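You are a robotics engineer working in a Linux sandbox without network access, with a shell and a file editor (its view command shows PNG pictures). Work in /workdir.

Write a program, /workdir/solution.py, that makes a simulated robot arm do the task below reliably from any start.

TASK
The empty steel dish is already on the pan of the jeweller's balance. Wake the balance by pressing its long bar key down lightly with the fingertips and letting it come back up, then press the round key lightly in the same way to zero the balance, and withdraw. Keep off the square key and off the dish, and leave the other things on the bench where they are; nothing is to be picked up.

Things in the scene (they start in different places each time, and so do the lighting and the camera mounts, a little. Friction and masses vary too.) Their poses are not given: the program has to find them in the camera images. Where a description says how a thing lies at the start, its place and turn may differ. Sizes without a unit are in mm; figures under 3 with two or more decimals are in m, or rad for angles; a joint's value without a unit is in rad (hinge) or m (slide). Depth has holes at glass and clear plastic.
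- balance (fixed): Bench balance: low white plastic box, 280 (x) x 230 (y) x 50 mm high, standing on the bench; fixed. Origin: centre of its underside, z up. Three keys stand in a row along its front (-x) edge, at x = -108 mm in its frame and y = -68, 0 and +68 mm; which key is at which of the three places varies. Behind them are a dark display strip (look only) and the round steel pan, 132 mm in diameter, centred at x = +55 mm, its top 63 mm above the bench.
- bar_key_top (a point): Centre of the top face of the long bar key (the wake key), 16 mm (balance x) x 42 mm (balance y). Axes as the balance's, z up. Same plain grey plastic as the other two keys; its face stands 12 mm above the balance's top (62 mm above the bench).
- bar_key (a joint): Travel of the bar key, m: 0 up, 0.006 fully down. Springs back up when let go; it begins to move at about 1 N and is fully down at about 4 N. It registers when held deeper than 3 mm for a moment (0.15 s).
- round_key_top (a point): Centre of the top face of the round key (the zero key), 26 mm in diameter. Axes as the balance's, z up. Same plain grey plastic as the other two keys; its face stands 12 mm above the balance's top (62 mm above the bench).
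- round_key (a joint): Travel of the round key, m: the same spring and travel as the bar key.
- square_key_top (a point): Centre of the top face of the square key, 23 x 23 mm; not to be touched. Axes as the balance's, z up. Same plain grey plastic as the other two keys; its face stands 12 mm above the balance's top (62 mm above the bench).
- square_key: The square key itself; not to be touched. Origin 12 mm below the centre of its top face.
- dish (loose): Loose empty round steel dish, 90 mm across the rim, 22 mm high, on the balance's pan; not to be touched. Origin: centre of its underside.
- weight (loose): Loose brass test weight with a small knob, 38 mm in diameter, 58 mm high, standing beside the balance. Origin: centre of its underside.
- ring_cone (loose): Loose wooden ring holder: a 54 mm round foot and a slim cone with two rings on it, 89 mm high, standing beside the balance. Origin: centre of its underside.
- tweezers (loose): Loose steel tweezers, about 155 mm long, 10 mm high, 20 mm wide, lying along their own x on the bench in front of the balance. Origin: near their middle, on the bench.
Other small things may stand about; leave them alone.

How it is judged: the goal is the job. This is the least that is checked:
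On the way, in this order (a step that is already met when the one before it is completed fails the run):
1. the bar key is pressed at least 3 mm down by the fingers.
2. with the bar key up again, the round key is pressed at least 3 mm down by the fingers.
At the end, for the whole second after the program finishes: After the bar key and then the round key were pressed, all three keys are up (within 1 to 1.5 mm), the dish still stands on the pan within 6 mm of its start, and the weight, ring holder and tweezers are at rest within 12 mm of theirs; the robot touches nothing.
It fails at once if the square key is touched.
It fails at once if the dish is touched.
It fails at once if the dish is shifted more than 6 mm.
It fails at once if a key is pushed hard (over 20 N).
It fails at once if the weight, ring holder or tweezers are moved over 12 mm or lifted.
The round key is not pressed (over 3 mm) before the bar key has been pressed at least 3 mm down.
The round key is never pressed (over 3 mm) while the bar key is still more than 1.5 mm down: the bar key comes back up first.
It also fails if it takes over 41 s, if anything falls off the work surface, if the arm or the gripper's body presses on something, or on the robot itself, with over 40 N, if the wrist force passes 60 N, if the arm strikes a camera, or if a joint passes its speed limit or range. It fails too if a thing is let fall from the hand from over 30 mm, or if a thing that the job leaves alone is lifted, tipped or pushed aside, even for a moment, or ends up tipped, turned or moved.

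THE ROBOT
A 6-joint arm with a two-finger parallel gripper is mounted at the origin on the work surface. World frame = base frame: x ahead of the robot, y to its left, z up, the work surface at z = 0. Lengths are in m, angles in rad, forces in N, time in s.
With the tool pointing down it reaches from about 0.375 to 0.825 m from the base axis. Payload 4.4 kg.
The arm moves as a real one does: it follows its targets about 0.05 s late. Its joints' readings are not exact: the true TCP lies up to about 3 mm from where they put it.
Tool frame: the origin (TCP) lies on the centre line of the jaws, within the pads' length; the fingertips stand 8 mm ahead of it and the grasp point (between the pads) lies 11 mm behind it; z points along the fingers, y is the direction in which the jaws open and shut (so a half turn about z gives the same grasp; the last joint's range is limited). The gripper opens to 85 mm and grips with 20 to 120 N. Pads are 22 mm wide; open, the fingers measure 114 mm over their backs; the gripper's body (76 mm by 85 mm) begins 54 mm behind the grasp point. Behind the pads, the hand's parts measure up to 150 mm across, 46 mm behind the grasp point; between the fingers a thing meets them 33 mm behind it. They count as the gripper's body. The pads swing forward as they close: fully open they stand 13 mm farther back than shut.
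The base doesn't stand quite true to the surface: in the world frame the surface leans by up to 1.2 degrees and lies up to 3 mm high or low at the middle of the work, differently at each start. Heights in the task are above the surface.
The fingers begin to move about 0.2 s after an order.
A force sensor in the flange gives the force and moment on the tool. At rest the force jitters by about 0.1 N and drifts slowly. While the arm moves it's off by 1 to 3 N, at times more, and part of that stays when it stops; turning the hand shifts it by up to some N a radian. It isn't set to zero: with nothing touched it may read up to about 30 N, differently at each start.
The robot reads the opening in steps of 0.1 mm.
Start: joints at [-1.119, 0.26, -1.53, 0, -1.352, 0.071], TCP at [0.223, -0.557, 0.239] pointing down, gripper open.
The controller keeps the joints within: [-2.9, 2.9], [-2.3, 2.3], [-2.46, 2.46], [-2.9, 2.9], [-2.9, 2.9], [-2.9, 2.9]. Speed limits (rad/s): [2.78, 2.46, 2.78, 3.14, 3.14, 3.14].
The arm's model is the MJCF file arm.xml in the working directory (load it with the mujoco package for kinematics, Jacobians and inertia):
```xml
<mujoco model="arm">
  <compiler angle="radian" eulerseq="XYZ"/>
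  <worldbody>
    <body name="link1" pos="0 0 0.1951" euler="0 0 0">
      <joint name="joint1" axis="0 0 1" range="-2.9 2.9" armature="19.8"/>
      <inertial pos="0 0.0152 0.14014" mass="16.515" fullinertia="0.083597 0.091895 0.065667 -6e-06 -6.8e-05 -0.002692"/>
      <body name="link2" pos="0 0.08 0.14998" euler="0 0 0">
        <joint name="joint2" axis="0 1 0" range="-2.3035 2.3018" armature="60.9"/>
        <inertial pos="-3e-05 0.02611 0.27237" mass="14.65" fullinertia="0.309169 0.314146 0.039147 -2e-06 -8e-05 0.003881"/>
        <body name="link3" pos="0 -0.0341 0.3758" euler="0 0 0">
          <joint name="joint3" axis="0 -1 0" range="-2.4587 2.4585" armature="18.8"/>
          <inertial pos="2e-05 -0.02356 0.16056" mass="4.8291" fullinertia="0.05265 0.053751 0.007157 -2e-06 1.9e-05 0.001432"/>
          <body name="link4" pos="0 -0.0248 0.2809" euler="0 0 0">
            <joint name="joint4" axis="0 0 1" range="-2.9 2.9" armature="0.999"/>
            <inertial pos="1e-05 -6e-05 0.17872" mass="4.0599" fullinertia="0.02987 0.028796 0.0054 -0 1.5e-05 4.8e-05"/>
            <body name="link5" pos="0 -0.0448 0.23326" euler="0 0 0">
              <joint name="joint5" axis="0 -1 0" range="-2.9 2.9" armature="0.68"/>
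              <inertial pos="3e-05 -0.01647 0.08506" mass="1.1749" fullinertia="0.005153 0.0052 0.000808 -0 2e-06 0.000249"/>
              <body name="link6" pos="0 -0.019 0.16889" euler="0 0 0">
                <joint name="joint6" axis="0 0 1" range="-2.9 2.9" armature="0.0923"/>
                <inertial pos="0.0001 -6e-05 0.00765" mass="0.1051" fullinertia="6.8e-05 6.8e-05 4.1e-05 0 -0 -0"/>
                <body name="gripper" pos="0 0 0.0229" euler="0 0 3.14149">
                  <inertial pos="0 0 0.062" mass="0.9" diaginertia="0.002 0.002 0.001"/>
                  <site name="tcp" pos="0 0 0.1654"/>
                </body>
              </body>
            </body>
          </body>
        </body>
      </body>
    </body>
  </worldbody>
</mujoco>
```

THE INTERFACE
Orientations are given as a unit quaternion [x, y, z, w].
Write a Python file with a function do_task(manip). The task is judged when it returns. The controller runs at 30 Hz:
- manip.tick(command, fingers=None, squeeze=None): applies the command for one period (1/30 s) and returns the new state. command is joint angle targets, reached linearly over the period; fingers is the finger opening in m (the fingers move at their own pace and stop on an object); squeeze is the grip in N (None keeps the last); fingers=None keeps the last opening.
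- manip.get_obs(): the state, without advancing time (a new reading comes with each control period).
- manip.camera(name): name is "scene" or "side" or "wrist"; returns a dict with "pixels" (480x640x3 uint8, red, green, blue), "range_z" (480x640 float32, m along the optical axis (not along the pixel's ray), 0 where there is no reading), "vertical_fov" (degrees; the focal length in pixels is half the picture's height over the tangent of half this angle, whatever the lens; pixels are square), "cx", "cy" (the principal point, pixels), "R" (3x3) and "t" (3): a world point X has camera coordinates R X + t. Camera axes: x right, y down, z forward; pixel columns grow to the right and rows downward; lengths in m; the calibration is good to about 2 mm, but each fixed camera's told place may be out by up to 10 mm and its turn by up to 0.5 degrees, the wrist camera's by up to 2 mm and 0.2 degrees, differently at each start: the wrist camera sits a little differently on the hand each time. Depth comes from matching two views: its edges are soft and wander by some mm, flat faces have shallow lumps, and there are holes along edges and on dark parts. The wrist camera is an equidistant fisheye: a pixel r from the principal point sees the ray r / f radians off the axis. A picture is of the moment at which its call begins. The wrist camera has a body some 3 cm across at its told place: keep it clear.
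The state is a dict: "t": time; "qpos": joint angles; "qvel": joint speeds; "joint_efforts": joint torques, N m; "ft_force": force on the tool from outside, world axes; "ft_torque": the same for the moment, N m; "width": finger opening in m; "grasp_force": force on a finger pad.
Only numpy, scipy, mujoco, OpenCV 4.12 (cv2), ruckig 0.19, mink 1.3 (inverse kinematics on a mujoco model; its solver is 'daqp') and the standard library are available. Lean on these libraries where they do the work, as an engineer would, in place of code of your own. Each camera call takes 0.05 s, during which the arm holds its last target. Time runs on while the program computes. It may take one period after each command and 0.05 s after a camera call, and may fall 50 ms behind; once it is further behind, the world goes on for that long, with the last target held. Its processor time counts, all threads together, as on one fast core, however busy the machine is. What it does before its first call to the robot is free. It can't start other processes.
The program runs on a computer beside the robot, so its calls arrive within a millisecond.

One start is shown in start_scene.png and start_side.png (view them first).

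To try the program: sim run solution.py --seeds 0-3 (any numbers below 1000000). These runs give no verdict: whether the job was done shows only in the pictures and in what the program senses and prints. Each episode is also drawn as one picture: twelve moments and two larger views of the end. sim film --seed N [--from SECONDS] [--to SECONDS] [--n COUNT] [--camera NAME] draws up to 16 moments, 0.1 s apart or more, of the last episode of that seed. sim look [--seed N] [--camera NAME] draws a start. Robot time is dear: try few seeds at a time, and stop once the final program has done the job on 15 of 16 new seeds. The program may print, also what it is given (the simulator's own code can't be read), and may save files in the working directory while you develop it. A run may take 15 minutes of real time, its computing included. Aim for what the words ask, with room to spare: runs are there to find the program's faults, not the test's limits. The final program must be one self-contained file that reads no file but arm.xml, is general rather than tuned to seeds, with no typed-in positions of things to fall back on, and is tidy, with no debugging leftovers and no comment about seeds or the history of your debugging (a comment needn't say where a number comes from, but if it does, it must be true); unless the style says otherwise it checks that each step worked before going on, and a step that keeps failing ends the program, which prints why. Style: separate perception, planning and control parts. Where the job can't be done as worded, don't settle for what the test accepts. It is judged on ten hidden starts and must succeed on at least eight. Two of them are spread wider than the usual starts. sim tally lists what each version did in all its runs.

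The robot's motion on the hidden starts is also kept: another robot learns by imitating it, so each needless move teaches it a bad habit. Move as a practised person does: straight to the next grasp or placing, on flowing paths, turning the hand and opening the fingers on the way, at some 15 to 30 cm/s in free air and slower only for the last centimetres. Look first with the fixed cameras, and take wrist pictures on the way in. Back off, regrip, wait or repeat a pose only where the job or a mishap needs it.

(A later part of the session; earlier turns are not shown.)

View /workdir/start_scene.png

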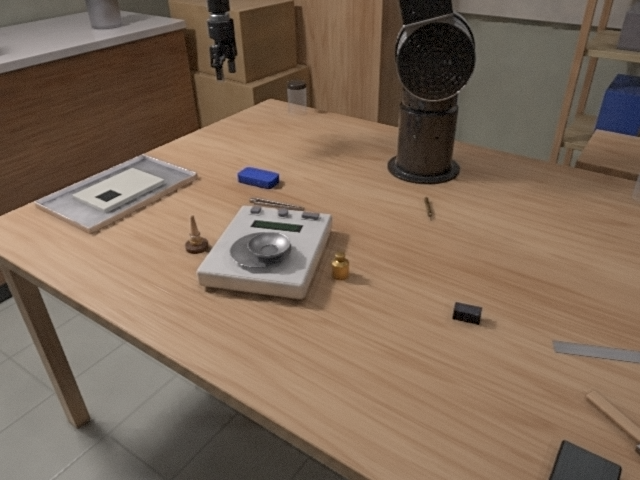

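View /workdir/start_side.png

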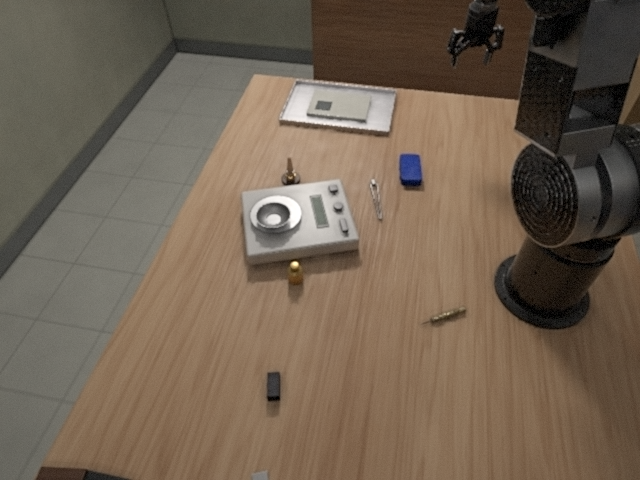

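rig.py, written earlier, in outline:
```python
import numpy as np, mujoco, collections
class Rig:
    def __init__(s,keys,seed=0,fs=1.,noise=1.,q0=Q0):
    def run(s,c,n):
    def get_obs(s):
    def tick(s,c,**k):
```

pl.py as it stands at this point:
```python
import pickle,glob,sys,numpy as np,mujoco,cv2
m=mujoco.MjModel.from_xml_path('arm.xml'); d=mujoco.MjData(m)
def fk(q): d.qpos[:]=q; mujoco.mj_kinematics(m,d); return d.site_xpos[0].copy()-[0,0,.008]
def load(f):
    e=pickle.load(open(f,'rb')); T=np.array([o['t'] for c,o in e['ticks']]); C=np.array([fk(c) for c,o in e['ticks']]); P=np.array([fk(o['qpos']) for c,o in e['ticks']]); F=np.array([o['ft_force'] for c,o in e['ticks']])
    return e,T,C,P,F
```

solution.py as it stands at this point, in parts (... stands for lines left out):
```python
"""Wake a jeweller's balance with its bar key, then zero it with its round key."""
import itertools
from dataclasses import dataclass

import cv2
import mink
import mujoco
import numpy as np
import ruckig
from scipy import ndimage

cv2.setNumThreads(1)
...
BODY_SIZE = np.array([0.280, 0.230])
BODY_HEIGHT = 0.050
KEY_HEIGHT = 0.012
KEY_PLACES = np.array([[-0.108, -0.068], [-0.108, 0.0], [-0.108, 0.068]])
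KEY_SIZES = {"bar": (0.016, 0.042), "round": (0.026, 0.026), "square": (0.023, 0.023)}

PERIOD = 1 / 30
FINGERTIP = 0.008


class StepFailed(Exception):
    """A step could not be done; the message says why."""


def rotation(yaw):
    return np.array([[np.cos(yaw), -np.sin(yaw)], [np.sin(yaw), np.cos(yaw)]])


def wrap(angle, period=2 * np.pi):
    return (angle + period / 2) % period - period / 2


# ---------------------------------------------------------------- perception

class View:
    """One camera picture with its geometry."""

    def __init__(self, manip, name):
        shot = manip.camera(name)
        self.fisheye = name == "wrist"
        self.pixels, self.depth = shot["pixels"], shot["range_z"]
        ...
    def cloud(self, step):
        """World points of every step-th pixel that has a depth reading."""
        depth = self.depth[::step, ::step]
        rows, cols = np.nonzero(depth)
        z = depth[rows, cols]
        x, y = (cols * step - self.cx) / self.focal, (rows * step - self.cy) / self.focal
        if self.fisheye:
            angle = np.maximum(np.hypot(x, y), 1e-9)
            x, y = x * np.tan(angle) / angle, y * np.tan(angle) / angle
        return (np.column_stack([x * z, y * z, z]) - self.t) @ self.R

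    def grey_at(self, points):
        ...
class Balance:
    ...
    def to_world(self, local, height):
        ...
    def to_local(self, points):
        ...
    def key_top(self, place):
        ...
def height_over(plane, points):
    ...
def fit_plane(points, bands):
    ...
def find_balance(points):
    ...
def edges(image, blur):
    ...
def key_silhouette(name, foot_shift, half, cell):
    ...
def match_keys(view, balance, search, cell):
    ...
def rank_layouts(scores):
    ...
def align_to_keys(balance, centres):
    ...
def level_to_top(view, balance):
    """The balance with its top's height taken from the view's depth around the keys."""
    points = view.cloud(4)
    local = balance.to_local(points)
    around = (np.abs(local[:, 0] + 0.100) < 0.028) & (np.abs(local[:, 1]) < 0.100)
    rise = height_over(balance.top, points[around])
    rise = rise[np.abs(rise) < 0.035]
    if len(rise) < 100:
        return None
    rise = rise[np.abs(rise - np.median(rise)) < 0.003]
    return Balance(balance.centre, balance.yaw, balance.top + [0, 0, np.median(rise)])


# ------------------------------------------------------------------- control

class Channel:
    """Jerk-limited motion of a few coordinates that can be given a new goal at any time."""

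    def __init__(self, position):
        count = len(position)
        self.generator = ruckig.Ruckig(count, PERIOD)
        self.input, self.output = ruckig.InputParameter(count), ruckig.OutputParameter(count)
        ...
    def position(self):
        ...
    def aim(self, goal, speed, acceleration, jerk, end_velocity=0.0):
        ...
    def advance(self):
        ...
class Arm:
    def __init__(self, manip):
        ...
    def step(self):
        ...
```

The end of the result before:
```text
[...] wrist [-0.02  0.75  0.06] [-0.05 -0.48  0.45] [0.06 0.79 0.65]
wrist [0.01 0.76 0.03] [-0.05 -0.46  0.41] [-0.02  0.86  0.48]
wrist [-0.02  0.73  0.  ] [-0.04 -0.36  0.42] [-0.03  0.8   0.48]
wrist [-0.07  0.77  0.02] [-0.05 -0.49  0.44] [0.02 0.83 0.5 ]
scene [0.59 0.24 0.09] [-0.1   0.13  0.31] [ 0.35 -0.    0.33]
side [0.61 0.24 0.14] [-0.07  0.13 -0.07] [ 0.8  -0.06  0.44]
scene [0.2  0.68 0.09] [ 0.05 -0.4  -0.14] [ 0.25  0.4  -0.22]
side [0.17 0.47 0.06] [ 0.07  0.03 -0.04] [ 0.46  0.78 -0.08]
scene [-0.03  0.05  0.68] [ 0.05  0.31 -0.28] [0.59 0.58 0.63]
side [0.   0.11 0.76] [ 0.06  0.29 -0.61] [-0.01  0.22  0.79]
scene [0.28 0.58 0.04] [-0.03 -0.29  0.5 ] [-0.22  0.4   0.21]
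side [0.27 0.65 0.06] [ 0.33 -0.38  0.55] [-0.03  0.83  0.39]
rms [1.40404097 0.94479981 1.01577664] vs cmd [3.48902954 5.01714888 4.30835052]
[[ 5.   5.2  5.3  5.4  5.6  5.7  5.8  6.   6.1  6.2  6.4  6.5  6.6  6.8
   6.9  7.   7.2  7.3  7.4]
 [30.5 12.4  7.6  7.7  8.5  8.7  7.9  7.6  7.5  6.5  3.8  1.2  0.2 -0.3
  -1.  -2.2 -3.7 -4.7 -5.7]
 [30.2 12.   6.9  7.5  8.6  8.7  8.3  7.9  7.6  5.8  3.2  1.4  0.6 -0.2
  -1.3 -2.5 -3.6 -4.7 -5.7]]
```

```bash
cd /workdir; cp solution.py old_solution.py; cat > solution.py <<'E'
"""Wake a jeweller's balance with its bar key, then zero it with its round key.

The fixed cameras find the balance and its bar key. A wrist picture on the way in tells the round
key from the square one and sharpens their places. Each key is pressed with the shut fingertips,
by feel, to a depth between its switching point and its end stop. Units: m, rad, N, s.
"""
from dataclasses import dataclass, replace

import cv2
import mink
import mujoco
import numpy as np
import ruckig
from scipy import ndimage

cv2.setNumThreads(1)

# The balance, in its own frame.
BODY_SIZE = np.array([0.280, 0.230])
BODY_HEIGHT = 0.050
KEY_HEIGHT = 0.012
KEY_PLACES = np.array([[-0.108, -0.068], [-0.108, 0.0], [-0.108, 0.068]])
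KEY_PRELOAD = 1.0
KEY_STIFFNESS = 500.0
KEY_UP_TOLERANCE = 0.0015

# The robot.
PERIOD = 1 / 30
FINGERTIP = 0.008           # ahead of the TCP
NEAREST_REACH = 0.40

# Heights of the fingertips over the key tops.
HOVER_GAP = 0.140
HOP_GAP = 0.030
CREEP_GAP = 0.005
FEEL_GAP = 0.010            # force readings are used from here down

# A key registers at 3 mm and meets a stiff stop at 6 mm.
PRESS_DEPTH = 0.0042
HELD_DEPTH = 0.0035
HOLD_TIME = 0.25
PRESS_TIMEOUT = 4.0
FORCE_LIMIT = 7.0

# Speed, acceleration and jerk. A low jerk on the way down keeps the arm from ringing at the key.
TRAVEL = np.array([0.28, 0.6, 1.5])
LIFT = np.array([0.20, 0.6, 2.0])
DESCENT = np.array([0.20, 0.4, 0.6])
CREEP = np.array([0.012, 0.15, 2.0])

LOOK_DISTANCE = 0.045       # way still to go when the keys are photographed
ATTEMPTS = 3


class StepFailed(Exception):
    """A step could not be done; the message says why."""


def rotation(yaw):
    return np.array([[np.cos(yaw), -np.sin(yaw)], [np.sin(yaw), np.cos(yaw)]])


def wrap(angle, period=2 * np.pi):
    return (angle + period / 2) % period - period / 2


# ---------------------------------------------------------------- perception

class View:
    """One camera picture with its geometry."""

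    def __init__(self, manip, name):
        shot = manip.camera(name)
        self.fisheye = name == "wrist"
        self.grey = cv2.cvtColor(shot["pixels"], cv2.COLOR_RGB2GRAY).astype(np.float32)
        self.depth = shot["range_z"]
        self.R, self.t = np.asarray(shot["R"]), np.asarray(shot["t"])
        self.cx, self.cy = shot["cx"], shot["cy"]
        self.focal = self.depth.shape[0] / 2 / np.tan(np.radians(shot["vertical_fov"]) / 2)

    def cloud(self, step):
        """World points of every step-th pixel that has a depth reading."""
        depth = self.depth[::step, ::step]
        rows, cols = np.nonzero(depth)
        z = depth[rows, cols]
        x, y = (cols * step - self.cx) / self.focal, (rows * step - self.cy) / self.focal
        if self.fisheye:
            angle = np.maximum(np.hypot(x, y), 1e-9)
            stretch = np.tan(angle) / angle
            x, y = x * stretch, y * stretch
        return (np.column_stack([x * z, y * z, z]) - self.t) @ self.R

    def grey_at(self, points):
        """Brightness where a grid of world points (rows x columns x 3) appears."""
        local = points @ self.R.T + self.t
        x, y = local[..., 0] / local[..., 2], local[..., 1] / local[..., 2]
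        if self.fisheye:
            radius = np.maximum(np.hypot(x, y), 1e-9)
            shrink = np.arctan(radius) / radius
            x, y = x * shrink, y * shrink
        return cv2.remap(self.grey, np.float32(self.cx + self.focal * x), np.float32(self.cy + self.focal * y),
                         cv2.INTER_LINEAR, borderMode=cv2.BORDER_REPLICATE)


@dataclass(frozen=True)
class Balance:
    """Pose of the balance, and which key is at which of KEY_PLACES as far as that is known."""
    centre: np.ndarray
    yaw: float
    top: np.ndarray         # (a, b, c) of the top face's plane z = a x + b y + c
    places: dict = None

    def to_world(self, local, height):
        xy = self.centre + local @ rotation(self.yaw).T
        return np.concatenate([xy, (xy @ self.top[:2] + self.top[2] + height)[..., None]], axis=-1)

    def to_local(self, points):
        return (points[..., :2] - self.centre) @ rotation(self.yaw)

    def key_top(self, name):
        return self.to_world(KEY_PLACES[self.places[name]], KEY_HEIGHT)

    def raised(self, rise):
        return replace(self, top=self.top + [0.0, 0.0, rise])


def height_over(plane, points):
    return points[:, 2] - points[:, :2] @ plane[:2] - plane[2]


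def fit_plane(points, plane, bands):
    """Refit a plane to the points within each of the narrowing bands about it."""
    for band in bands:
        near = points[np.abs(height_over(plane, points)) < band]
        plane = np.linalg.lstsq(np.column_stack([near[:, :2], np.ones(len(near))]), near[:, 2], rcond=None)[0]
    return plane


def find_body(points):
    """The plateau of the balance's height and size among a fixed camera's points, or None."""
    reach, cell = 1.1, 0.005
    points = points[(np.hypot(points[:, 0], points[:, 1]) < reach) & (np.abs(points[:, 2]) < 0.15)]
    bench = fit_plane(points[::10], np.zeros(3), (0.04, 0.02, 0.01, 0.006))
    height = height_over(bench, points) - BODY_HEIGHT
    raised = (height > -0.010) & (height < 0.045)
    points, height = points[raised], height[raised]

    cells = tuple(((points[:, :2] + reach) / cell).astype(int).T)
    grid = np.zeros((int(2 * reach / cell) + 1,) * 2, np.uint8)
    grid[cells] = 1
    grid = cv2.morphologyEx(grid, cv2.MORPH_CLOSE, np.ones((3, 3), np.uint8))
    grid = ndimage.binary_fill_holes(grid).astype(np.uint8)
    grid = cv2.morphologyEx(grid, cv2.MORPH_OPEN, cv2.getStructuringElement(cv2.MORPH_ELLIPSE, (11, 11)))
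    count, labels = cv2.connectedComponents(cv2.dilate(grid, np.ones((3, 3), np.uint8)))

    best, best_misfit = None, 0.035
    for label in range(1, count):
        inside = labels[cells] == label
        flat, pan = points[inside & (height < 0.006)], points[inside & (height > 0.009)]
        if len(flat) < 200 or len(pan) < 30:
            continue
        centre, size, degrees = cv2.minAreaRect(np.float32(flat[:, :2]))
        misfit = np.abs(np.sort(size)[::-1] - BODY_SIZE).max()
        if misfit < best_misfit:
            yaw = np.radians(degrees if size[0] > size[1] else degrees + 90)
            if (pan[:, :2].mean(axis=0) - centre) @ rotation(yaw)[:, 0] < 0:
                yaw += np.pi
            top = bench + [0.0, 0.0, np.median(height_over(bench, flat))]
            best, best_misfit = Balance(np.array(centre), wrap(yaw), top), misfit
    return best


def level_to_keypad(points, balance):
    """The balance with its top's height measured around the keys, and the points there; or None."""
    offset = np.abs(balance.to_local(points) - KEY_PLACES[1])
    rise = height_over(balance.top, points)
    nearby = (offset < [0.045, 0.115]).all(axis=1) & (np.abs(rise) < 0.035)
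    rise = rise[nearby & (offset < [0.025, 0.100]).all(axis=1)]
    if len(rise) < 100:
        return None
    level = np.median(rise[np.abs(rise - np.median(rise)) < 0.004])
    return balance.raised(level), points[nearby]


def key_faces(points, balance, lowest):
    """For each key place, the points (balance x, y) standing over `lowest` there; None if a key is missing."""
    height = height_over(balance.top, points)
    raised = balance.to_local(points[(height > lowest) & (height < KEY_HEIGHT + 0.006)])
    faces = []
    for centre in KEY_PLACES:
        for window in ([0.034, 0.034], [0.022, 0.030]):
            face = raised[(np.abs(raised - centre) < window).all(axis=1)]
            if len(face) < 12:
                return None
            centre = face.mean(axis=0)
        faces.append(face)
    return faces


def harmonic(face, order):
    """Order 2 is about 0.75 for the bar and 0 for the others; order 4 is 0.43 for a square and 0 for a disc."""
    spokes = ((face - face.mean(axis=0)) @ [1, 1j]) ** order
    return -spokes.real.sum() / np.abs(spokes).sum()


def edge_squareness(view, balance, centre):
    """How far the picture's edges about a key run along the balance's axes: 0 for a disc, up to 1."""
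    span = np.arange(-0.020, 0.020, 0.0005)
    patch = view.grey_at(balance.to_world(centre + np.dstack(np.meshgrid(span, span)), KEY_HEIGHT))
    down, across = np.gradient(cv2.GaussianBlur(patch, (0, 0), 1.5))
    return np.average(np.cos(4 * np.arctan2(down, across)), weights=down ** 2 + across ** 2 + 1e-9)


def survey(manip):
    """The balance and the place of its bar key, as both fixed cameras together see them."""
    for _ in range(ATTEMPTS):
        sightings, length = [], np.zeros(len(KEY_PLACES))
        for name in ("side", "scene"):
            view = View(manip, name)
            body = find_body(view.cloud(2))
            if body is None:
                continue
            sightings.append(body)
            keypad = level_to_keypad(view.cloud(1), body)
            faces = keypad and key_faces(keypad[1], keypad[0], lowest=0.004)
            if faces:
                length += [harmonic(face, 2) for face in faces]
        if sightings:
            return Balance(np.mean([body.centre for body in sightings], axis=0),
                           np.angle(sum(np.exp(1j * body.yaw) for body in sightings)),
                           np.mean([body.top for body in sightings], axis=0),
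                           {"bar": int(np.argmax(length)) if length.any() else 1})
    raise StepFailed("the fixed cameras do not show the balance")


def read_keys(view, balance):
    """The balance with its pose sharpened and all keys named from a wrist picture; None if in doubt."""
    keypad = level_to_keypad(view.cloud(2), balance)
    if keypad is None:
        return None
    balance, points = keypad
    faces = key_faces(points, balance, lowest=0.008)
    if faces is None:
        return None

    centres = np.array([face.mean(axis=0) for face in faces])
    row = centres[2] - centres[0]
    turn = np.arctan2(-row[0], row[1])
    shift = centres.mean(axis=0) - rotation(turn) @ KEY_PLACES.mean(axis=0)
    if np.abs(KEY_PLACES @ rotation(turn).T + shift - centres).max() > 0.003:
        return None

    faces = [face @ rotation(turn) for face in faces]
    length = [harmonic(face, 2) for face in faces]
    first, second, bar = np.argsort(length)
    if length[bar] - length[second] < 0.35:
        return None

    balance = replace(balance, centre=balance.centre + rotation(balance.yaw) @ shift, yaw=balance.yaw + turn)
    cues = [[harmonic(faces[place], 4), edge_squareness(view, balance, KEY_PLACES[place])]
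            for place in (first, second)]
    second_squarer = np.subtract(cues[1], cues[0])
    if second_squarer.prod() <= 0 or abs(second_squarer.sum()) < 0.35:
        return None
    disc, square = (first, second) if second_squarer.sum() > 0 else (second, first)
    return replace(balance, places={"bar": bar, "round": disc, "square": square})


def key_sag(view, balance, name):
    """How far a key stands below its rest height in a wrist picture; infinite if it is not in view."""
    points = view.cloud(3)
    height = height_over(balance.top, points)
    low = np.abs(height - KEY_HEIGHT / 2) < 0.015
    offset, height = np.abs(balance.to_local(points[low]) - KEY_PLACES[balance.places[name]]), height[low]
    face = height[(offset < [0.005, 0.008]).all(axis=1)]
    ground = height[(offset < [0.026, 0.040]).all(axis=1) & (offset > [0.018, 0.026]).any(axis=1)]
    if len(face) < 8 or len(ground) < 30:
        return np.inf
    return KEY_HEIGHT - (np.median(face) - np.median(ground))


class KeyFeel:
    """Finds the height of a key's top by fitting its spring to the force felt on the way down.

    The sensor's offset is fitted along with it, and the height seen by the camera serves as a prior.
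    """
    FORCE_NOISE = 0.4
    SIGHT_ERROR = 0.002

    def __init__(self, seen_top):
        errors = np.arange(-0.006, 0.006, 0.0001)
        self.candidates = seen_top + errors
        self.prior = (errors / self.SIGHT_ERROR) ** 2
        self.offsets = []
        self.top, self.depth, self.load = seen_top, 0.0, 0.0

    def add(self, tip_height, force):
        depths = np.maximum(self.candidates - tip_height, 0.0)
        self.offsets.append(force - KEY_PRELOAD * np.minimum(depths / 0.0003, 1.0) - KEY_STIFFNESS * depths)
        misfit = np.var(self.offsets, axis=0) * len(self.offsets) / self.FORCE_NOISE ** 2
        best = np.argmin(misfit + self.prior)
        self.top, self.depth = self.candidates[best], depths[best]
        self.load = force - np.median([offset[best] for offset in self.offsets])

    @property
    def held(self):
        """Whether position and force both put the key past its switching point."""
        return self.depth > HELD_DEPTH and self.load > KEY_PRELOAD + KEY_STIFFNESS * 0.0025


# ------------------------------------------------------------------ planning

def hover_pose(balance, name, pose):
    """Fingertip pose (x, y, z, yaw) over a key, square to the balance, with the least turn of the wrist."""
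    x, y, z = balance.key_top(name)
    carried = pose[3] + wrap(np.arctan2(y, x) - np.arctan2(pose[1], pose[0]))
    return np.array([x, y, z + HOVER_GAP, carried + wrap(balance.yaw - carried, np.pi)])


def overview_pose(balance, pose):
    """A pose from which the wrist camera has the whole row of keys well in view."""
    return np.append(balance.to_world(KEY_PLACES[1], KEY_HEIGHT + HOVER_GAP), pose[3])


def withdrawn_pose(pose):
    """Drawn back from the keys towards the base."""
    radius = np.hypot(pose[0], pose[1])
    back = np.clip(radius - NEAREST_REACH, 0.0, 0.06)
    return np.append(pose[:2] * (1 - back / radius), pose[2:])


# ------------------------------------------------------------------- control

class Channel:
    """Jerk-limited motion of a few coordinates that can be given a new goal at any time."""

    def __init__(self, position):
        self.generator = ruckig.Ruckig(len(position))
        self.trajectory = ruckig.Trajectory(len(position))
        self.request = ruckig.InputParameter(len(position))
        self.request.synchronization = ruckig.Synchronization.Phase
        self.request.current_position = list(position)
        self.aim(position, np.ones((3, len(position))))

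    @property
    def position(self):
        return np.array(self.request.current_position)

    @property
    def goal(self):
        return np.array(self.request.target_position)

    @property
    def time_left(self):
        return max(self.trajectory.duration - self.clock, 0.0)

    def aim(self, goal, limits, end_velocity=0.0):
        request = self.request
        request.target_position = list(goal)
        request.target_velocity = [end_velocity] * len(goal)
        request.max_velocity, request.max_acceleration, request.max_jerk = np.reshape(limits, (3, -1)).tolist()
        self.generator.calculate(request, self.trajectory)
        self.clock = 0.0

    def advance(self, interval):
        self.clock += interval
        request = self.request
        request.current_position, request.current_velocity, request.current_acceleration = \
            self.trajectory.at_time(self.clock)


class Arm:
    """Moves the shut fingertips, pointing down.

    Their pose is the sum of two motions that may overlap, which rounds every corner:
    `travel` (x, y, z, yaw) at hover height and `dip`, straight down from there.
    """

    def __init__(self, manip):
        self.manip = manip
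        model = mujoco.MjModel.from_xml_path("arm.xml")
        self.commanded, self.measured = mink.Configuration(model), mink.Configuration(model)
        self.task = mink.FrameTask("tcp", "site", position_cost=1.0, orientation_cost=0.3)
        self.joint_limits = [mink.ConfigurationLimit(model)]
        self.state = manip.get_obs()
        self.commanded.update(np.array(self.state["qpos"]))
        self.travel, self.dip = Channel(self.tip()), Channel([0.0])
        self.travel_limits = None

    def tip(self):
        """The measured fingertip pose (x, y, z, yaw)."""
        self.measured.update(np.array(self.state["qpos"]))
        tcp = self.measured.get_transform_frame_to_world("tcp", "site")
        return np.append(tcp.apply(np.array([0.0, 0.0, FINGERTIP])), tcp.rotation().compute_yaw_radians())

    def way_left(self):
        return np.linalg.norm((self.travel.goal - self.travel.position)[:3])

    def travel_to(self, pose):
        """Set off on a straight line; if already under way, bend the path towards the new goal."""
        if self.travel.time_left == 0:
            way = pose - self.travel.position
            share = np.abs(way) / max(np.linalg.norm(way[:3]), 0.01)
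            self.travel_limits = np.outer(TRAVEL, np.maximum(share, [0.5, 0.5, 0.5, 1.0]))
        self.travel.aim(pose, self.travel_limits)

    def dip_to(self, height, limits, end_velocity=0.0):
        self.dip.aim([height - self.travel.goal[2]], limits, end_velocity)

    def step(self):
        self.travel.advance(PERIOD)
        self.dip.advance(PERIOD)
        x, y, z, yaw = self.travel.position
        down = mink.SO3.from_z_radians(yaw) @ mink.SO3.from_x_radians(np.pi)
        self.task.set_target(mink.SE3.from_rotation_and_translation(
            down, np.array([x, y, z + self.dip.position[0] + FINGERTIP])))
        for _ in range(2):
            velocity = mink.solve_ik(self.commanded, [self.task], PERIOD, "daqp", damping=1e-8,
                                     limits=self.joint_limits)
            self.commanded.integrate_inplace(velocity, PERIOD)
        self.state = self.manip.tick(self.commanded.q, fingers=0.0)

    def run_until(self, condition):
        while not condition():
            self.step()

    def finish(self):
        self.run_until(lambda: self.travel.time_left == 0 and self.dip.time_left == 0)

    def descend(self, key_height):
        self.dip_to(key_height + CREEP_GAP, DESCENT, end_velocity=-CREEP[0])

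    def press(self, key_height):
        """Carry a descent on into the key and hold it down; returns the key top's height as felt."""
        feel = KeyFeel(key_height)
        self.run_until(lambda: self.dip.time_left < PERIOD or self.tip()[2] < key_height + FEEL_GAP)
        creeping, held = False, 0.0
        for _ in range(round(PRESS_TIMEOUT / PERIOD)):
            feel.add(self.tip()[2], self.state["ft_force"][2])
            if feel.load > FORCE_LIMIT:
                raise StepFailed(f"the fingertips met {feel.load:.0f} N")
            held = held + PERIOD if feel.held else 0.0
            if held > HOLD_TIME:
                return feel.top
            creeping = creeping or self.dip.time_left < PERIOD
            if creeping:
                self.dip_to(feel.top - PRESS_DEPTH, CREEP)
            self.step()
        raise StepFailed("no key spring was felt")

    def release(self, key_height, gap):
        """Start lifting to a gap over the key; returns as soon as the fingertips are off it."""
        self.dip_to(key_height + gap, LIFT)
        self.run_until(lambda: self.tip()[2] > key_height or self.dip.time_left == 0)

    def back_off(self):
        self.dip.aim([0.0], LIFT)
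        self.finish()


# ---------------------------------------------------------------------- task

def look_again(arm, balance):
    """After a mishap: read the keys at rest, from over the middle of their row."""
    arm.back_off()
    arm.travel_to(overview_pose(balance, arm.travel.goal))
    arm.finish()
    for _ in range(ATTEMPTS):
        seen = read_keys(View(arm.manip, "wrist"), balance)
        if seen:
            return seen
        arm.step()
    raise StepFailed("the wrist camera cannot tell the keys apart")


def head_for(arm, balance, name, lead):
    """Travel to a key, and start down towards it `lead` seconds before arriving over it."""
    arm.travel_to(hover_pose(balance, name, arm.travel.position))
    arm.run_until(lambda: arm.travel.time_left <= lead)
    arm.descend(balance.key_top(name)[2])


def approach_bar_key(arm, balance):
    """Swing in and down towards the bar key, reading the keys on the way."""
    head_for(arm, balance, "bar", lead=1.1)
    arm.run_until(lambda: arm.way_left() < LOOK_DISTANCE)
    seen = read_keys(View(arm.manip, "wrist"), balance)
    if seen is None or seen.places["bar"] != balance.places["bar"]:
        arm.back_off()
        seen = seen or look_again(arm, balance)
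    head_for(arm, seen, "bar", lead=1.1)
    return seen


def approach_round_key(arm, balance):
    """Hop across to the round key, checking on the way that the bar key has come back up."""
    arm.travel_to(hover_pose(balance, "round", arm.travel.position))
    arm.run_until(lambda: arm.travel.time_left <= 0.5)
    arm.descend(balance.key_top("round")[2])
    arm.run_until(lambda: arm.travel.time_left <= 0.25)
    if key_sag(View(arm.manip, "wrist"), balance, "bar") > KEY_UP_TOLERANCE:
        balance = look_again(arm, balance)
        confirm_up(arm, balance, ["bar"])
        head_for(arm, balance, "round", lead=0.8)
    return balance


def press_key(arm, balance, name):
    """Press the key being descended on; returns the balance with its height corrected by touch."""
    for attempt in range(1, ATTEMPTS + 1):
        seen_top = balance.key_top(name)[2]
        try:
            return balance.raised(arm.press(seen_top) - seen_top)
        except StepFailed as why:
            if attempt == ATTEMPTS:
                raise StepFailed(f"the {name} key could not be pressed: {why}") from why
            print(f"Trying the {name} key again: {why}.")
        balance = look_again(arm, balance)
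        head_for(arm, balance, name, lead=0.8)


def confirm_up(arm, balance, names):
    for _ in range(ATTEMPTS):
        view = View(arm.manip, "wrist")
        down = [name for name in names if key_sag(view, balance, name) > KEY_UP_TOLERANCE]
        if not down:
            return
        arm.step()
    raise StepFailed(f"not seen to come back up: {' and '.join(down)} key")


def do_task(manip):
    arm = Arm(manip)
    try:
        balance = approach_bar_key(arm, survey(manip))
        balance = press_key(arm, balance, "bar")
        arm.release(balance.key_top("bar")[2], HOP_GAP)

        balance = approach_round_key(arm, balance)
        balance = press_key(arm, balance, "round")
        arm.release(balance.key_top("round")[2], HOVER_GAP)

        arm.travel_to(withdrawn_pose(arm.travel.goal))
        arm.finish()
        confirm_up(arm, balance, ["bar", "round"])
        print("Done: the bar key and then the round key were pressed, and both are up again.")
    except StepFailed as why:
        print(f"Stopped: {why}.")
        arm.back_off()
E
cat > bench.py <<'E'
import sys,numpy as np,solution as S,io,contextlib
from rig import Rig
from multiprocessing import Pool
def ep(a,full=False):
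    seed,over=a
    for k,v in over.items(): setattr(S,k,np.array(v) if isinstance(v,list) else v)
    r=np.random.default_rng(seed); pl=dict(zip(('bar','round','square'),r.permutation(3)))
    B=S.Balance(np.array([r.uniform(.54,.74),r.uniform(-.2,.2)]),r.uniform(-.6,.6),np.array([0,0,.05]),pl)
    rig=Rig([B.key_top(n) for n in pl],seed,r.uniform(.8,1.25),over.get('noise',1))
    S.View=lambda m,n: rig.hold()
    S.survey=lambda m: S.Balance(B.centre+r.uniform(-.012,.012,2),B.yaw+r.normal()*.02,B.top+[0,0,r.uniform(-.008,.008)],pl)
    S.read_keys=lambda v,b: S.Balance(B.centre+r.uniform(-.002,.002,2),B.yaw,B.top+[0,r.normal()*.004,r.uniform(-.003,.003)],pl)
    S.key_sag=lambda *a:0
    o=io.StringIO()
    with contextlib.redirect_stdout(o): S.do_task(rig)
    L=np.array(rig.log)
    if full: return L,B
    out=[L[-1,0],o.getvalue().count('\n')-1+('Stopped' in o.getvalue())]
    for i,n in enumerate(('bar','round')):
        d=L[:,8+i]; c=np.argmax(d>0); out+=[d.max()*1e3,(d>.003).sum()/30,-L[c,6]*1e3,np.linalg.norm(L[d>0,1:3]-B.key_top(n)[:2],axis=1).max()*1e3 if d.max()>0 else 99]
    sq=B.key_top('square'); k=np.linalg.norm(L[:,1:3]-sq[:2],axis=1)<.035
    return out+[(L[k,3]-sq[2]).min()*1e3 if k.any() else 99]
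def run(over,n=48):
    with Pool(4) as p: R=np.array(p.map(ep,[(s,over) for s in range(n)]))
    np.set_printoptions(linewidth=200,suppress=True,precision=2); print(over,'\n     T retry | depth held vcontact lat | depth held vcontact lat | sqclear')
    for f in(np.min,np.mean,np.max): print(f(R,axis=0))
if __name__=='__main__':
    for a in sys.argv[1:]: run(eval(a))
E
time OMP_NUM_THREADS=1 python bench.py '{}' "dict(noise=2)"; python - <<'E'
from bench import *
L,B=ep((1,{}),True); np.set_printoptions(linewidth=200,suppress=True,precision=1); k=B.key_top('bar')
for l in L[::3]: print(round(l[0],2),(l[1:4]-k)*1e3,l[4:7]*1e3,round(np.linalg.norm(l[4:7])*1e3),round(l[7],1))
E
```

```text
{} 
     T retry | depth held vcontact lat | depth held vcontact lat | sqclear
[ 8.95  0.    3.86  0.5   9.25  2.25  3.92  0.53 13.12  2.25 25.83]
[ 9.8   0.    4.67  0.64 13.56  3.92  4.53  0.64 15.98  4.28 90.18]
[ 10.68   0.     5.68   0.77  19.97   6.76   5.46   0.73  19.71   6.9  148.44]
{'noise': 2} 
     T retry | depth held vcontact lat | depth held vcontact lat | sqclear
[ 9.02  0.    0.    0.   -0.    2.25  0.18  0.    1.99  1.12 24.62]
[10.68  0.15  4.67  0.74 13.09  6.16  4.36  0.65 14.88  4.16 90.33]
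[ 18.92   2.     6.73   2.63  19.97  99.     6.23   1.77  23.35   6.83 148.44]
0.03 [-225.5 -694.1  168.7] [ 0.  0. -0.] 0 0.0
0.13 [-225.5 -694.1  168.7] [ 0.  0. -0.] 0 0.0
0.23 [-225.7 -693.6  168.2] [ -7.4  17.  -16. ] 25 0.0
0.33 [-226.  -689.6  165.9] [ 10.2  61.8 -24.8] 67 0.0
0.43 [-223.2 -681.3  164. ] [ 42.9 112.1 -10.6] 120 0.0
0.53 [-217.8 -667.3  163.8] [ 65.  167.3   5.8] 180 0.0
0.63 [-210.6 -648.   164.7] [ 77.4 216.8  10.4] 230 0.0
0.73 [-202.5 -624.6  165.6] [ 85.  248.5   4.6] 263 0.0
0.83 [-193.7 -598.9  165.5] [ 90.  263.8  -6.5] 279 0.0
0.93 [-184.7 -572.3  164.3] [ 90.9 267.  -16.7] 283 0.0
1.03 [-175.7 -545.7  162.3] [ 89.3 263.6 -21.7] 279 0.0
1.13 [-166.8 -519.4  160.1] [ 88.2 262.8 -22. ] 278 0.0
1.23 [-158.  -493.1  158. ] [ 89.3 263.5 -18.3] 279 0.0
1.33 [-148.9 -466.8  156.5] [ 93.  262.  -13.1] 278 0.0
1.43 [-139.4 -440.7  155.3] [ 95.9 260.9 -10.2] 278 0.0
1.53 [-129.8 -414.6  154.3] [ 96.8 261.2 -11.1] 279 0.0
1.63 [-120.2 -388.4  153.1] [ 92.6 265.  -13.6] 281 0.0
1.73 [-111.8 -361.4  151.6] [ 83.9 269.3 -15.4] 283 0.0
1.83 [-103.2 -334.6  150.1] [ 86.2 267.6 -15.2] 282 0.0
1.93 [ -94.6 -307.9  148.6] [ 87.3 266.6 -14.2] 281 0.0
2.03 [ -86.1 -281.2  147.2] [ 82.9 267.2 -13.7] 280 0.0
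2.13 [ -78.  -254.5  146.1] [ 80.8 266.2  -3.3] 278 0.0
2.23 [ -70.7 -227.8  145.5] [ 66.9 266.3 -16.3] 275 0.0
2.33 [ -63.5 -201.4  142.3] [ 69.4 263.4 -40.2] 275 0.0
2.43 [ -55.2 -175.2  139.4] [101.6 261.6 -16.2] 281 0.0
2.53 [ -44.2 -148.8  138.5] [114.1 264.5  -6.4] 288 0.0
2.63 [ -33.3 -122.3  137.2] [100.9 265.5 -20.4] 285 0.0
2.73 [-23.9 -95.9 134.3] [ 89.2 262.1 -37.7] 279 0.0
2.83 [-15.2 -70.3 129.7] [ 84.8 246.2 -55.3] 266 0.0
2.93 [ -7.1 -47.2 123. ] [ 76.3 212.3 -81.2] 240 0.0
3.05 [ -3.6 -32.5 113.3] [ 28.7  61.3 -75.4] 101 0.0
3.15 [  2.3 -22.6 105.7] [ 51.4 122.9 -80. ] 155 0.0
3.25 [  6.  -10.7  96.4] [  22.3  102.5 -110.3] 152 0.0
3.35 [ 8.6 -2.8 85.8] [ 33.   54.8 -96.3] 116 0.0
3.45 [10.   0.1 75.2] [ -13.9    3.9 -122.7] 124 0.0
3.55 [ 6.4 -0.7 61.9] [ -48.6  -12.2 -136.5] 145 0.0
3.65 [ 2.3 -1.3 49. ] [ -27.3    4.2 -118.2] 121 0.0
3.75 [ 1.2 -0.2 38. ] [   2.6   13.4 -105. ] 106 0.0
3.85 [ 1.6  0.6 27.6] [   1.2    0.5 -103.1] 103 0.0
3.95 [ 1.   0.3 17.9] [-12.1  -4.9 -85.9] 87 0.0
4.05 [-0.1 -0.1 11.1] [ -6.4  -2.6 -47.8] 48 0.0
4.15 [-0.  -0.1  8.2] [  7.1   2.9 -12.4] 15 0.0
4.25 [0.9 0.3 7.7] [ 9.5  3.9 -1.5] 10 0.0
4.35 [1.7 0.6 7.6] [ 5.3  2.2 -3.1] 7 0.0
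4.45 [1.9 0.7 6.8] [ -0.8  -0.3 -12.3] 12 0.0
4.55 [1.6 0.6 5.2] [ -4.7  -1.9 -19.1] 20 0.0
4.65 [1.1 0.4 3.3] [ -4.2  -1.7 -19. ] 20 0.0
4.75 [0.8 0.3 1.5] [ -1.4  -0.6 -14.7] 15 0.0
4.85 [0.8 0.3 0.3] [  0.8   0.3 -10.8] 11 0.0
4.95 [ 1.   0.3 -0.7] [ 2.   0.8 -9.1] 9 1.3
5.05 [ 1.1  0.4 -1.6] [  1.1   0.5 -10.3] 10 1.8
5.15 [ 1.2  0.4 -2.8] [ -1.1  -0.5 -11.9] 12 2.4
5.25 [ 0.8  0.3 -3.7] [-3.5 -1.4 -5.3] 7 2.9
5.35 [ 0.7  0.2 -3.9] [ 0.  0. -0.] 0 2.9
5.45 [ 0.7  0.2 -3.9] [ 0.  0. -0.] 0 2.9
5.55 [ 0.7  0.2 -3.9] [-0.  0. -0.] 0 2.9
5.65 [ 0.4  0.1 -3.5] [-29.1 -11.9  16.2] 35 2.7
5.75 [-3.7 -1.6  0.5] [-28.7 -11.8  63.7] 71 0.0
5.85 [-4.9 -2.1  9.2] [ 10.5   4.3 112.7] 113 0.0
5.95 [-1.6 -0.7 21.7] [ 48.8  20.  125.5] 136 0.0
6.05 [ 3.2  1.7 32. ] [40.7 33.9 70.6] 88 0.0
6.15 [ 6.1  7.  36. ] [17.8 76.8 16.3] 80 0.0
6.25 [ 7.1 16.7 35.6] [  6.1 111.7 -22.5] 114 0.0
6.35 [ 7.9 28.5 32.5] [ 11.3 121.9 -34.6] 127 0.0
6.45 [ 9.5 40.5 29.4] [ 20.2 115.5 -24.4] 120 0.0
6.55 [11.8 51.3 27.8] [ 24.9 100.   -6.5] 103 0.0
6.65 [14.2 60.1 27.7] [20.4 71.8  1.3] 75 0.0
6.77 [15.3 65.  27.4] [-2.7  3.5 -6.2] 8 0.0
6.87 [15.1 65.  26.9] [-2.   0.5 -9. ] 9 0.0
6.97 [17.1 66.3 25.1] [ 24.3  15.9 -28.3] 41 0.0
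7.07 [18.7 67.4 21.4] [ 12.6   7.8 -43.7] 46 0.0
7.17 [19.5 67.9 16.6] [ -2.2  -0.4 -53.1] 53 0.0
7.27 [18.2 67.3 11.1] [-20.8 -10.4 -52.5] 57 0.0
7.37 [16.3 66.3  7. ] [-12.7  -6.2 -27.6] 31 0.0
7.47 [15.9 66.2  5.5] [ 4.4  2.9 -3.5] 6 0.0
7.57 [16.6 66.6  5.4] [ 7.8  4.5 -0.6] 9 0.0
7.67 [17.1 66.9  5. ] [ 0.8  0.6 -9.6] 10 0.0
7.77 [16.9 66.8  3.6] [ -4.5  -2.5 -17.9] 19 0.0
7.87 [16.4 66.5  1.7] [ -4.1  -2.2 -18.7] 19 0.0
7.97 [16.1 66.4 -0. ] [ -1.2  -0.7 -14.9] 15 0.2
8.07 [16.2 66.4 -1.3] [  1.5   0.8 -10.5] 11 1.6
8.17 [16.3 66.5 -2.3] [ 1.4  0.7 -9.5] 10 2.1
8.27 [16.4 66.5 -3.3] [  0.2   0.1 -10.8] 11 2.6
8.37 [16.3 66.4 -4.3] [-3.7 -2.  -7.8] 9 3.1
8.47 [16.1 66.3 -4.6] [ 0.6  0.3 -0.3] 1 3.3
8.57 [16.2 66.4 -4.6] [ 0.  0. -0.] 0 3.3
8.67 [16.2 66.4 -4.6] [ 0.  0. -0.] 0 3.3
8.77 [16.2 66.4 -4.6] [0.3 0.2 0.6] 1 3.3
8.87 [13.8 65.1 -3.1] [-52.3 -28.4  39.8] 72 2.6
8.97 [ 9.4 62.7  4.6] [-28.2 -15.3 123.9] 128 0.0
9.07 [ 9.5 62.8 22.4] [ 30.5  16.6 229.7] 232 0.0
9.17 [13.1 64.8 47.9] [ 26.8  16.6 263.7] 266 0.0
9.27 [12.8 65.  72.6] [-39.3 -15.4 222.8] 227 0.0
9.37 [ 7.2 62.8 94.2] [-60.  -22.9 219.3] 229 0.0
9.47 [ -0.7  59.5 114.4] [-104.1  -45.1  175.6] 209 0.0
9.57 [-12.5  54.3 129. ] [-123.2  -55.7  117.5] 179 0.0
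9.67 [-23.8  49.2 138.3] [-98.7 -44.1  66.5] 127 0.0
9.77 [-32.1  45.5 142.4] [-66.7 -29.9  17.8] 75 0.0
9.87 [-37.1  43.2 142.4] [-32.1 -15.3 -15.3] 39 0.0
9.97 [-38.8  42.3 140.9] [-3.4 -1.9 -5.8] 7 0.0
10.08 [-39.1  42.2 140. ] [ -2.9  -1.6 -10.3] 11 0.0

real	0m8.620s
user	0m30.735s
sys	0m0.233s
```

```bash
cd /workdir; python - <<'E'
s=open('solution.py').read()
s=s.replace('''        self.travel.advance(PERIOD)
        self.dip.advance(PERIOD)
        x, y, z, yaw = self.travel.position
''','''        dt = PERIOD
        now = self.manip.get_obs()["t"]
        self.owed += now - self.state["t"]
        pay = min(self.owed, CATCH * PERIOD); self.owed -= pay; dt += pay
        self.travel.advance(dt)
        self.dip.advance(dt)
        x, y, z, yaw = self.travel.position + GIVE_T * np.array(self.travel.request.current_acceleration)
        z += GIVE * self.dip.request.current_acceleration[0]
''').replace("        self.travel_limits = None\n","        self.travel_limits = None\n        self.owed = 0\n").replace("ATTEMPTS = 3\n","ATTEMPTS = 3\nCATCH=0\nGIVE=0\nGIVE_T=0\n")
open('sol_x.py','w').write(s)
b=open('bench.py').read().replace('solution as S','os;S=__import__(os.environ.get("SOL","solution"))').replace(',io,contextlib','\nimport io,contextlib')
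b=b.replace("    return out+[","    sp=np.linalg.norm(L[:,4:7],axis=1); stall=((sp<.02)&(abs(L[:,6])<.005)&(L[:,3]>sq[2])&(L[:,0]>1)&(L[:,3]<sq[2]+.05)).sum()/30; rough=np.sqrt(np.mean(np.sum(np.diff(L[:,4:7],2,axis=0)**2,1)))*900\n    return out+[stall,rough,").replace("| sqclear","| stall jerk sqclear")
open('bench.py','w').write(b)
E
export SOL=sol_x OMP_NUM_THREADS=1; python bench.py '{}' "dict(CATCH=2)" "dict(CATCH=.5)" "dict(GIVE=.005)" "dict(GIVE=.009)" "dict(GIVE=.007,GIVE_T=.005,CATCH=2)"  "dict(DESCENT=[.2,.2,.6])" "dict(DESCENT=[.2,.15,.6])" "dict(DESCENT=[.2,.4,.35])"
```

```bash
cd /workdir; cat > t11.py <<'E'
from pl import *
np.set_printoptions(linewidth=220,suppress=True,precision=2)
for f in sorted(glob.glob('data/e*.pkl'))[-2:]:
    e,T,C,P,F=load(f); V=np.gradient(P,T,axis=0); A=np.gradient(V,T,axis=0); sp=np.linalg.norm(V,axis=1)
    free=(P[:,2]>e['marks'][0][2]+.001)&(P[:,2]>e['marks'][1][2]+.001)&(T>3.5); r=F[:,2]-np.median(F[free,2])
    c=np.linalg.lstsq(np.c_[A[free,2],V[free,2],np.ones(free.sum())],r[free],rcond=None)[0]; print('fit a,v,1',c)
    r2=r-c[0]*A[:,2]
    for lo,hi in((0,.003),(.003,.02),(.02,.05),(.05,.1),(.1,.3)):
        k=free&(sp>lo)&(sp<=hi); k2=k[1:]&k[:-1]; print(lo,hi,k.sum(),r[k].mean().round(2),r[k].std().round(2),r2[k].std().round(2),'diff',(np.diff(r2)[k2].std()/1.414).round(2))
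E
python t11.py
```

```text
{} 
     T retry | depth held vcontact lat | depth held vcontact lat | stall jerk sqclear
[ 8.88  0.    3.8   0.5   9.25  2.25  3.6   0.5   9.87  2.3   0.1   7.65 25.65]
[ 9.8   0.    4.65  0.64 13.49  3.99  4.49  0.63 15.96  4.18  0.29  9.43 90.23]
[ 10.68   0.     5.86   0.8   19.97   6.72   5.27   0.83  19.94   6.87   0.53  10.56 148.44]
{'CATCH': 2} 
     T retry | depth held vcontact lat | depth held vcontact lat | stall jerk sqclear
[ 8.78  0.    2.55  0.    9.32  2.3   3.08  0.4  10.12  2.26  0.07 10.32 26.  ]
[ 9.7   0.    4.6   0.63 13.07  3.99  4.46  0.63 15.94  4.19  0.26 14.61 90.23]
[ 10.52   0.     5.82   0.83  20.03   6.72   5.35   0.93  21.02   7.29   0.47  16.7  148.44]
{'CATCH': 0.5} 
     T retry | depth held vcontact lat | depth held vcontact lat | stall jerk sqclear
[ 8.78  0.    2.65  0.    9.35  2.3   3.07  0.4  10.18  2.27  0.07  9.21 25.99]
[ 9.7   0.    4.57  0.63 13.2   3.94  4.45  0.62 15.97  4.15  0.28 11.71 90.24]
[ 10.55   0.     5.67   0.83  19.97   6.77   5.31   0.73  20.81   6.6    0.5   13.39 148.44]
{'GIVE': 0.005} 
     T retry | depth held vcontact lat | depth held vcontact lat | stall jerk sqclear
[ 8.85  0.    3.29  0.43  9.71  1.92  3.01  0.2  10.28  2.25  0.    7.36 26.72]
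[ 9.79  0.    4.34  0.62 13.21  3.77  4.22  0.6  15.37  4.19  0.18  9.12 90.06]
[ 10.62   0.     5.47   1.    19.38   6.07   4.76   0.8   21.68   6.72   0.4   10.03 147.78]
{'GIVE': 0.009} 
     T retry | depth held vcontact lat | depth held vcontact lat | stall jerk sqclear
[ 8.92  0.    3.28  0.27 10.26  2.08  2.97  0.   11.13  2.42  0.    7.77 26.4 ]
[ 9.86  0.    4.31  0.64 13.33  3.52  4.28  0.63 15.28  4.4   0.1   9.15 89.83]
[ 10.72   0.     5.42   1.    18.91   6.18   4.9    0.97  21.63   7.49   0.4   10.16 147.25]
{'GIVE': 0.007, 'GIVE_T': 0.005, 'CATCH': 2} 
     T retry | depth held vcontact lat | depth held vcontact lat | stall jerk sqclear
[ 8.78  0.    2.52  0.   10.47  1.86  2.99  0.    9.45  2.02  0.    9.79 26.57]
[ 9.71  0.    4.31  0.61 12.91  3.67  4.23  0.6  15.29  4.39  0.07 13.77 89.92]
[ 10.65   0.     5.41   0.8   16.53   6.05   5.     0.9   17.9    7.     0.2   15.89 147.51]
{'DESCENT': [0.2, 0.2, 0.6]} 
     T retry | depth held vcontact lat | depth held vcontact lat | stall jerk sqclear
[ 9.02  0.    3.79  0.53  9.43  2.16  3.13  0.4  10.39  2.28  0.1   7.57 25.99]
[ 9.89  0.    4.6   0.64 13.51  4.    4.54  0.64 15.57  4.26  0.26  9.13 90.27]
[ 10.72   0.     5.33   0.97  20.08   6.09   5.24   0.77  19.46   7.32   0.47  10.22 148.44]
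{'DESCENT': [0.2, 0.15, 0.6]} 
     T retry | depth held vcontact lat | depth held vcontact lat | stall jerk sqclear
[ 9.08  0.    3.99  0.53 10.48  2.23  3.97  0.57 11.27  2.27  0.    7.44 25.82]
[10.01  0.    4.59  0.63 13.47  4.01  4.51  0.63 15.53  4.16  0.2   8.81 90.33]
[ 10.85   0.     5.25   0.77  16.99   6.7    5.13   0.7   19.69   6.57   0.37   9.81 148.44]
{'DESCENT': [0.2, 0.4, 0.35]} 
     T retry | depth held vcontact lat | depth held vcontact lat | stall jerk sqclear
[ 9.45  0.    3.97  0.53 11.06  2.24  4.05  0.57 10.78  2.25  0.    7.41 26.34]
[10.34  0.    4.65  0.64 12.49  3.98  4.6   0.63 12.67  4.21  0.09  8.38 90.85]
[ 11.18   0.     5.51   0.7   15.3    6.74   5.23   0.7   15.07   7.07   0.33   9.29 148.73]
```

```text
fit a,v,1 [-0.87 -1.51  0.01]
0 0.003 24 -0.26 0.15 0.14 diff 0.1
0.003 0.02 63 0.07 0.32 0.29 diff 0.19
0.02 0.05 51 -0.07 0.42 0.38 diff 0.22
0.05 0.1 28 0.06 0.65 0.56 diff 0.36
0.1 0.3 41 0.25 0.87 0.66 diff 0.48
fit a,v,1 [-1.43 -1.48 -0.07]
0 0.003 18 -0.01 0.26 0.28 diff 0.11
0.003 0.02 66 0.19 0.33 0.36 diff 0.23
0.02 0.05 47 -0.14 0.57 0.47 diff 0.31
0.05 0.1 31 -0.09 0.78 0.51 diff 0.29
0.1 0.3 44 -0.22 1.08 0.68 diff 0.59
```

```bash
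cd /workdir; python - <<'E'
s=open('solution.py').read()
a=s.index('class KeyFeel:'); b=s.index('    @property\n    def held')
s=s[:a]+'''class KeyFeel:
    """Finds the height of a key's top by fitting its spring to the force felt on the way down.

    The fit allows for the sensor's unknown offset and for its wander, which grows with the arm's
    speed. The expected height serves as a prior.
    """

    def __init__(self, expected_top, uncertainty):
        errors = np.arange(-0.006, 0.006, 0.0001)
        self.candidates = expected_top + errors
        self.prior = (errors / uncertainty) ** 2
        self.heights, self.unexplained = [], []
        self.top, self.depth, self.load = expected_top, 0.0, 0.0

    def add(self, tip_height, force):
        depths = np.maximum(self.candidates - tip_height, 0.0)
        spring = KEY_PRELOAD * np.minimum(depths / 0.0003, 1.0) + KEY_STIFFNESS * depths
        self.heights.append(tip_height)
        self.unexplained.append(force - spring)
        if len(self.heights) < 2:
            return
        offsets = np.median(self.unexplained, axis=0)
        residuals = self.unexplained - offsets
        noise = 0.2 + 5.0 * np.abs(np.gradient(self.heights, PERIOD))
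        correlation = linalg.toeplitz(0.9 ** np.arange(len(noise))) + 0.7 * np.eye(len(noise))
        covariance = np.outer(noise, noise) * correlation + 100.0
        best = np.argmin(np.sum(residuals * np.linalg.solve(covariance, residuals), axis=0) + self.prior)
        self.top, self.depth, self.load = self.candidates[best], depths[best], force - offsets[best]

'''+s[b:]
s=s.replace("from scipy import ndimage","from scipy import linalg, ndimage")
s=s.replace("    places: dict = None\n","    places: dict = None\n    top_error: float = 0.002    # standard deviation of the top's height once seen from the wrist\n")
s=s.replace("def press(self, key_height):","def press(self, key_height, uncertainty):").replace("KeyFeel(key_height)","KeyFeel(key_height, uncertainty)")
s=s.replace("            return balance.raised(arm.press(seen_top) - seen_top)\n","            felt_top = arm.press(seen_top, balance.top_error)\n            return replace(balance.raised(felt_top - seen_top), top_error=FELT_ERROR)\n")
s=s.replace("ATTEMPTS = 3\n","ATTEMPTS = 3\nFELT_ERROR = 0.001\nSERVO_GIVE = 0.008\nHOP_LEAD = 0.7\n")
s=s.replace("time_left <= 0.5)","time_left <= HOP_LEAD)")
s=s.replace("        x, y, z, yaw = self.travel.position\n","        x, y, z, yaw = self.travel.position\n        z += self.dip.position[0] + SERVO_GIVE * self.dip.acceleration[0]\n").replace("z + self.dip.position[0] + FINGERTIP","z + FINGERTIP")
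s=s.replace("    @property\n    def goal(self)","    @property\n    def acceleration(self):\n        return np.array(self.request.current_acceleration)\n\n    @property\n    def goal(self)")
s=s.replace("    balance, points = keypad\n","    balance, points = keypad\n    balance = replace(balance, top=fit_plane(points[::4], balance.top, (0.004, 0.002)))\n")
open('solution.py','w').write(s)
E
export OMP_NUM_THREADS=1; sed -i 's/n=48/n=64/' bench.py; python bench.py '{}' "dict(CREEP=[.012,.06,.6])" "dict(CREEP=[.012,.06,.6],DESCENT=[.2,.25,.5])" "dict(CREEP=[.012,.06,.6],DESCENT=[.2,.25,.5],SERVO_GIVE=0)"  "dict(CREEP=[.012,.06,.6],DESCENT=[.2,.25,.5],FEEL_GAP=.015,CREEP_GAP=.006)" "dict(CREEP=[.012,.06,.6],DESCENT=[.2,.25,.5],noise=2)"
```

```text
{} 
     T retry | depth held vcontact lat | depth held vcontact lat | stall jerk sqclear
[ 8.58  0.    3.83  0.53 10.17  1.98  3.66  0.5  10.49  2.34  0.    7.54 24.64]
[ 9.54  0.    4.29  0.63 13.53  3.68  4.19  0.59 16.07  4.54  0.1   9.42 82.31]
[ 10.42   0.     4.76   0.83  19.02   6.08   4.63   0.8   18.37   7.45   0.37  10.53 147.38]
{'CREEP': [0.012, 0.06, 0.6]} 
     T retry | depth held vcontact lat | depth held vcontact lat | stall jerk sqclear
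[ 8.62  0.    3.78  0.53 10.19  1.84  3.71  0.5  10.5   2.47  0.    7.49 24.64]
[ 9.57  0.    4.25  0.63 13.52  3.6   4.14  0.6  16.08  4.48  0.1   9.33 82.3 ]
[ 10.48   0.     4.71   0.83  18.92   6.2    4.62   0.7   18.25   7.17   0.37  10.44 147.38]
{'CREEP': [0.012, 0.06, 0.6], 'DESCENT': [0.2, 0.25, 0.5]} 
     T retry | depth held vcontact lat | depth held vcontact lat | stall jerk sqclear
[ 8.78  0.    3.95  0.53 10.01  1.84  3.73  0.5   9.14  2.19  0.    7.43 24.84]
[ 9.75  0.    4.25  0.62 12.93  3.64  4.16  0.62 16.02  4.54  0.08  8.99 82.64]
[ 10.65   0.     4.52   0.9   17.41   6.2    4.46   0.73  19.46   7.58   0.3   10.19 147.67]
{'CREEP': [0.012, 0.06, 0.6], 'DESCENT': [0.2, 0.25, 0.5], 'SERVO_GIVE': 0} 
     T retry | depth held vcontact lat | depth held vcontact lat | stall jerk sqclear
[ 8.85  0.    4.05  0.57  9.38  1.9   4.05  0.57  9.73  2.25  0.    7.62 25.72]
[ 9.76  0.    4.51  0.64 13.26  4.08  4.37  0.63 16.28  4.27  0.15  9.22 82.95]
[ 10.65   0.     4.89   0.77  19.65   6.91   4.72   0.73  18.58   6.81   0.5   10.33 148.55]
{'CREEP': [0.012, 0.06, 0.6], 'DESCENT': [0.2, 0.25, 0.5], 'FEEL_GAP': 0.015, 'CREEP_GAP': 0.006} 
     T retry | depth held vcontact lat | depth held vcontact lat | stall jerk sqclear
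[ 8.98  0.    3.47  0.37  9.92  1.84  3.7   0.43  8.98  1.92  0.    7.24 24.84]
[10.18  0.    4.21  0.6  11.83  3.6   4.21  0.63 15.09  4.48  0.19  8.78 82.69]
[ 11.08   0.     4.71   0.7   13.48   6.17   4.57   1.    17.39   7.17   0.5    9.91 147.67]
{'CREEP': [0.012, 0.06, 0.6], 'DESCENT': [0.2, 0.25, 0.5], 'noise': 2} 
     T retry | depth held vcontact lat | depth held vcontact lat | stall jerk sqclear
[ 9.05  0.    0.29  0.    3.35  1.76  1.18  0.    8.78  1.56  0.    7.15 24.34]
[10.37  0.06  4.31  0.73 12.47  3.73  4.16  0.75 15.41  4.44  0.08  8.8  82.71]
[ 16.37   1.     6.69   1.87  17.41   6.54   6.23   2.1   17.65   7.17   0.3   10.13 147.67]
```

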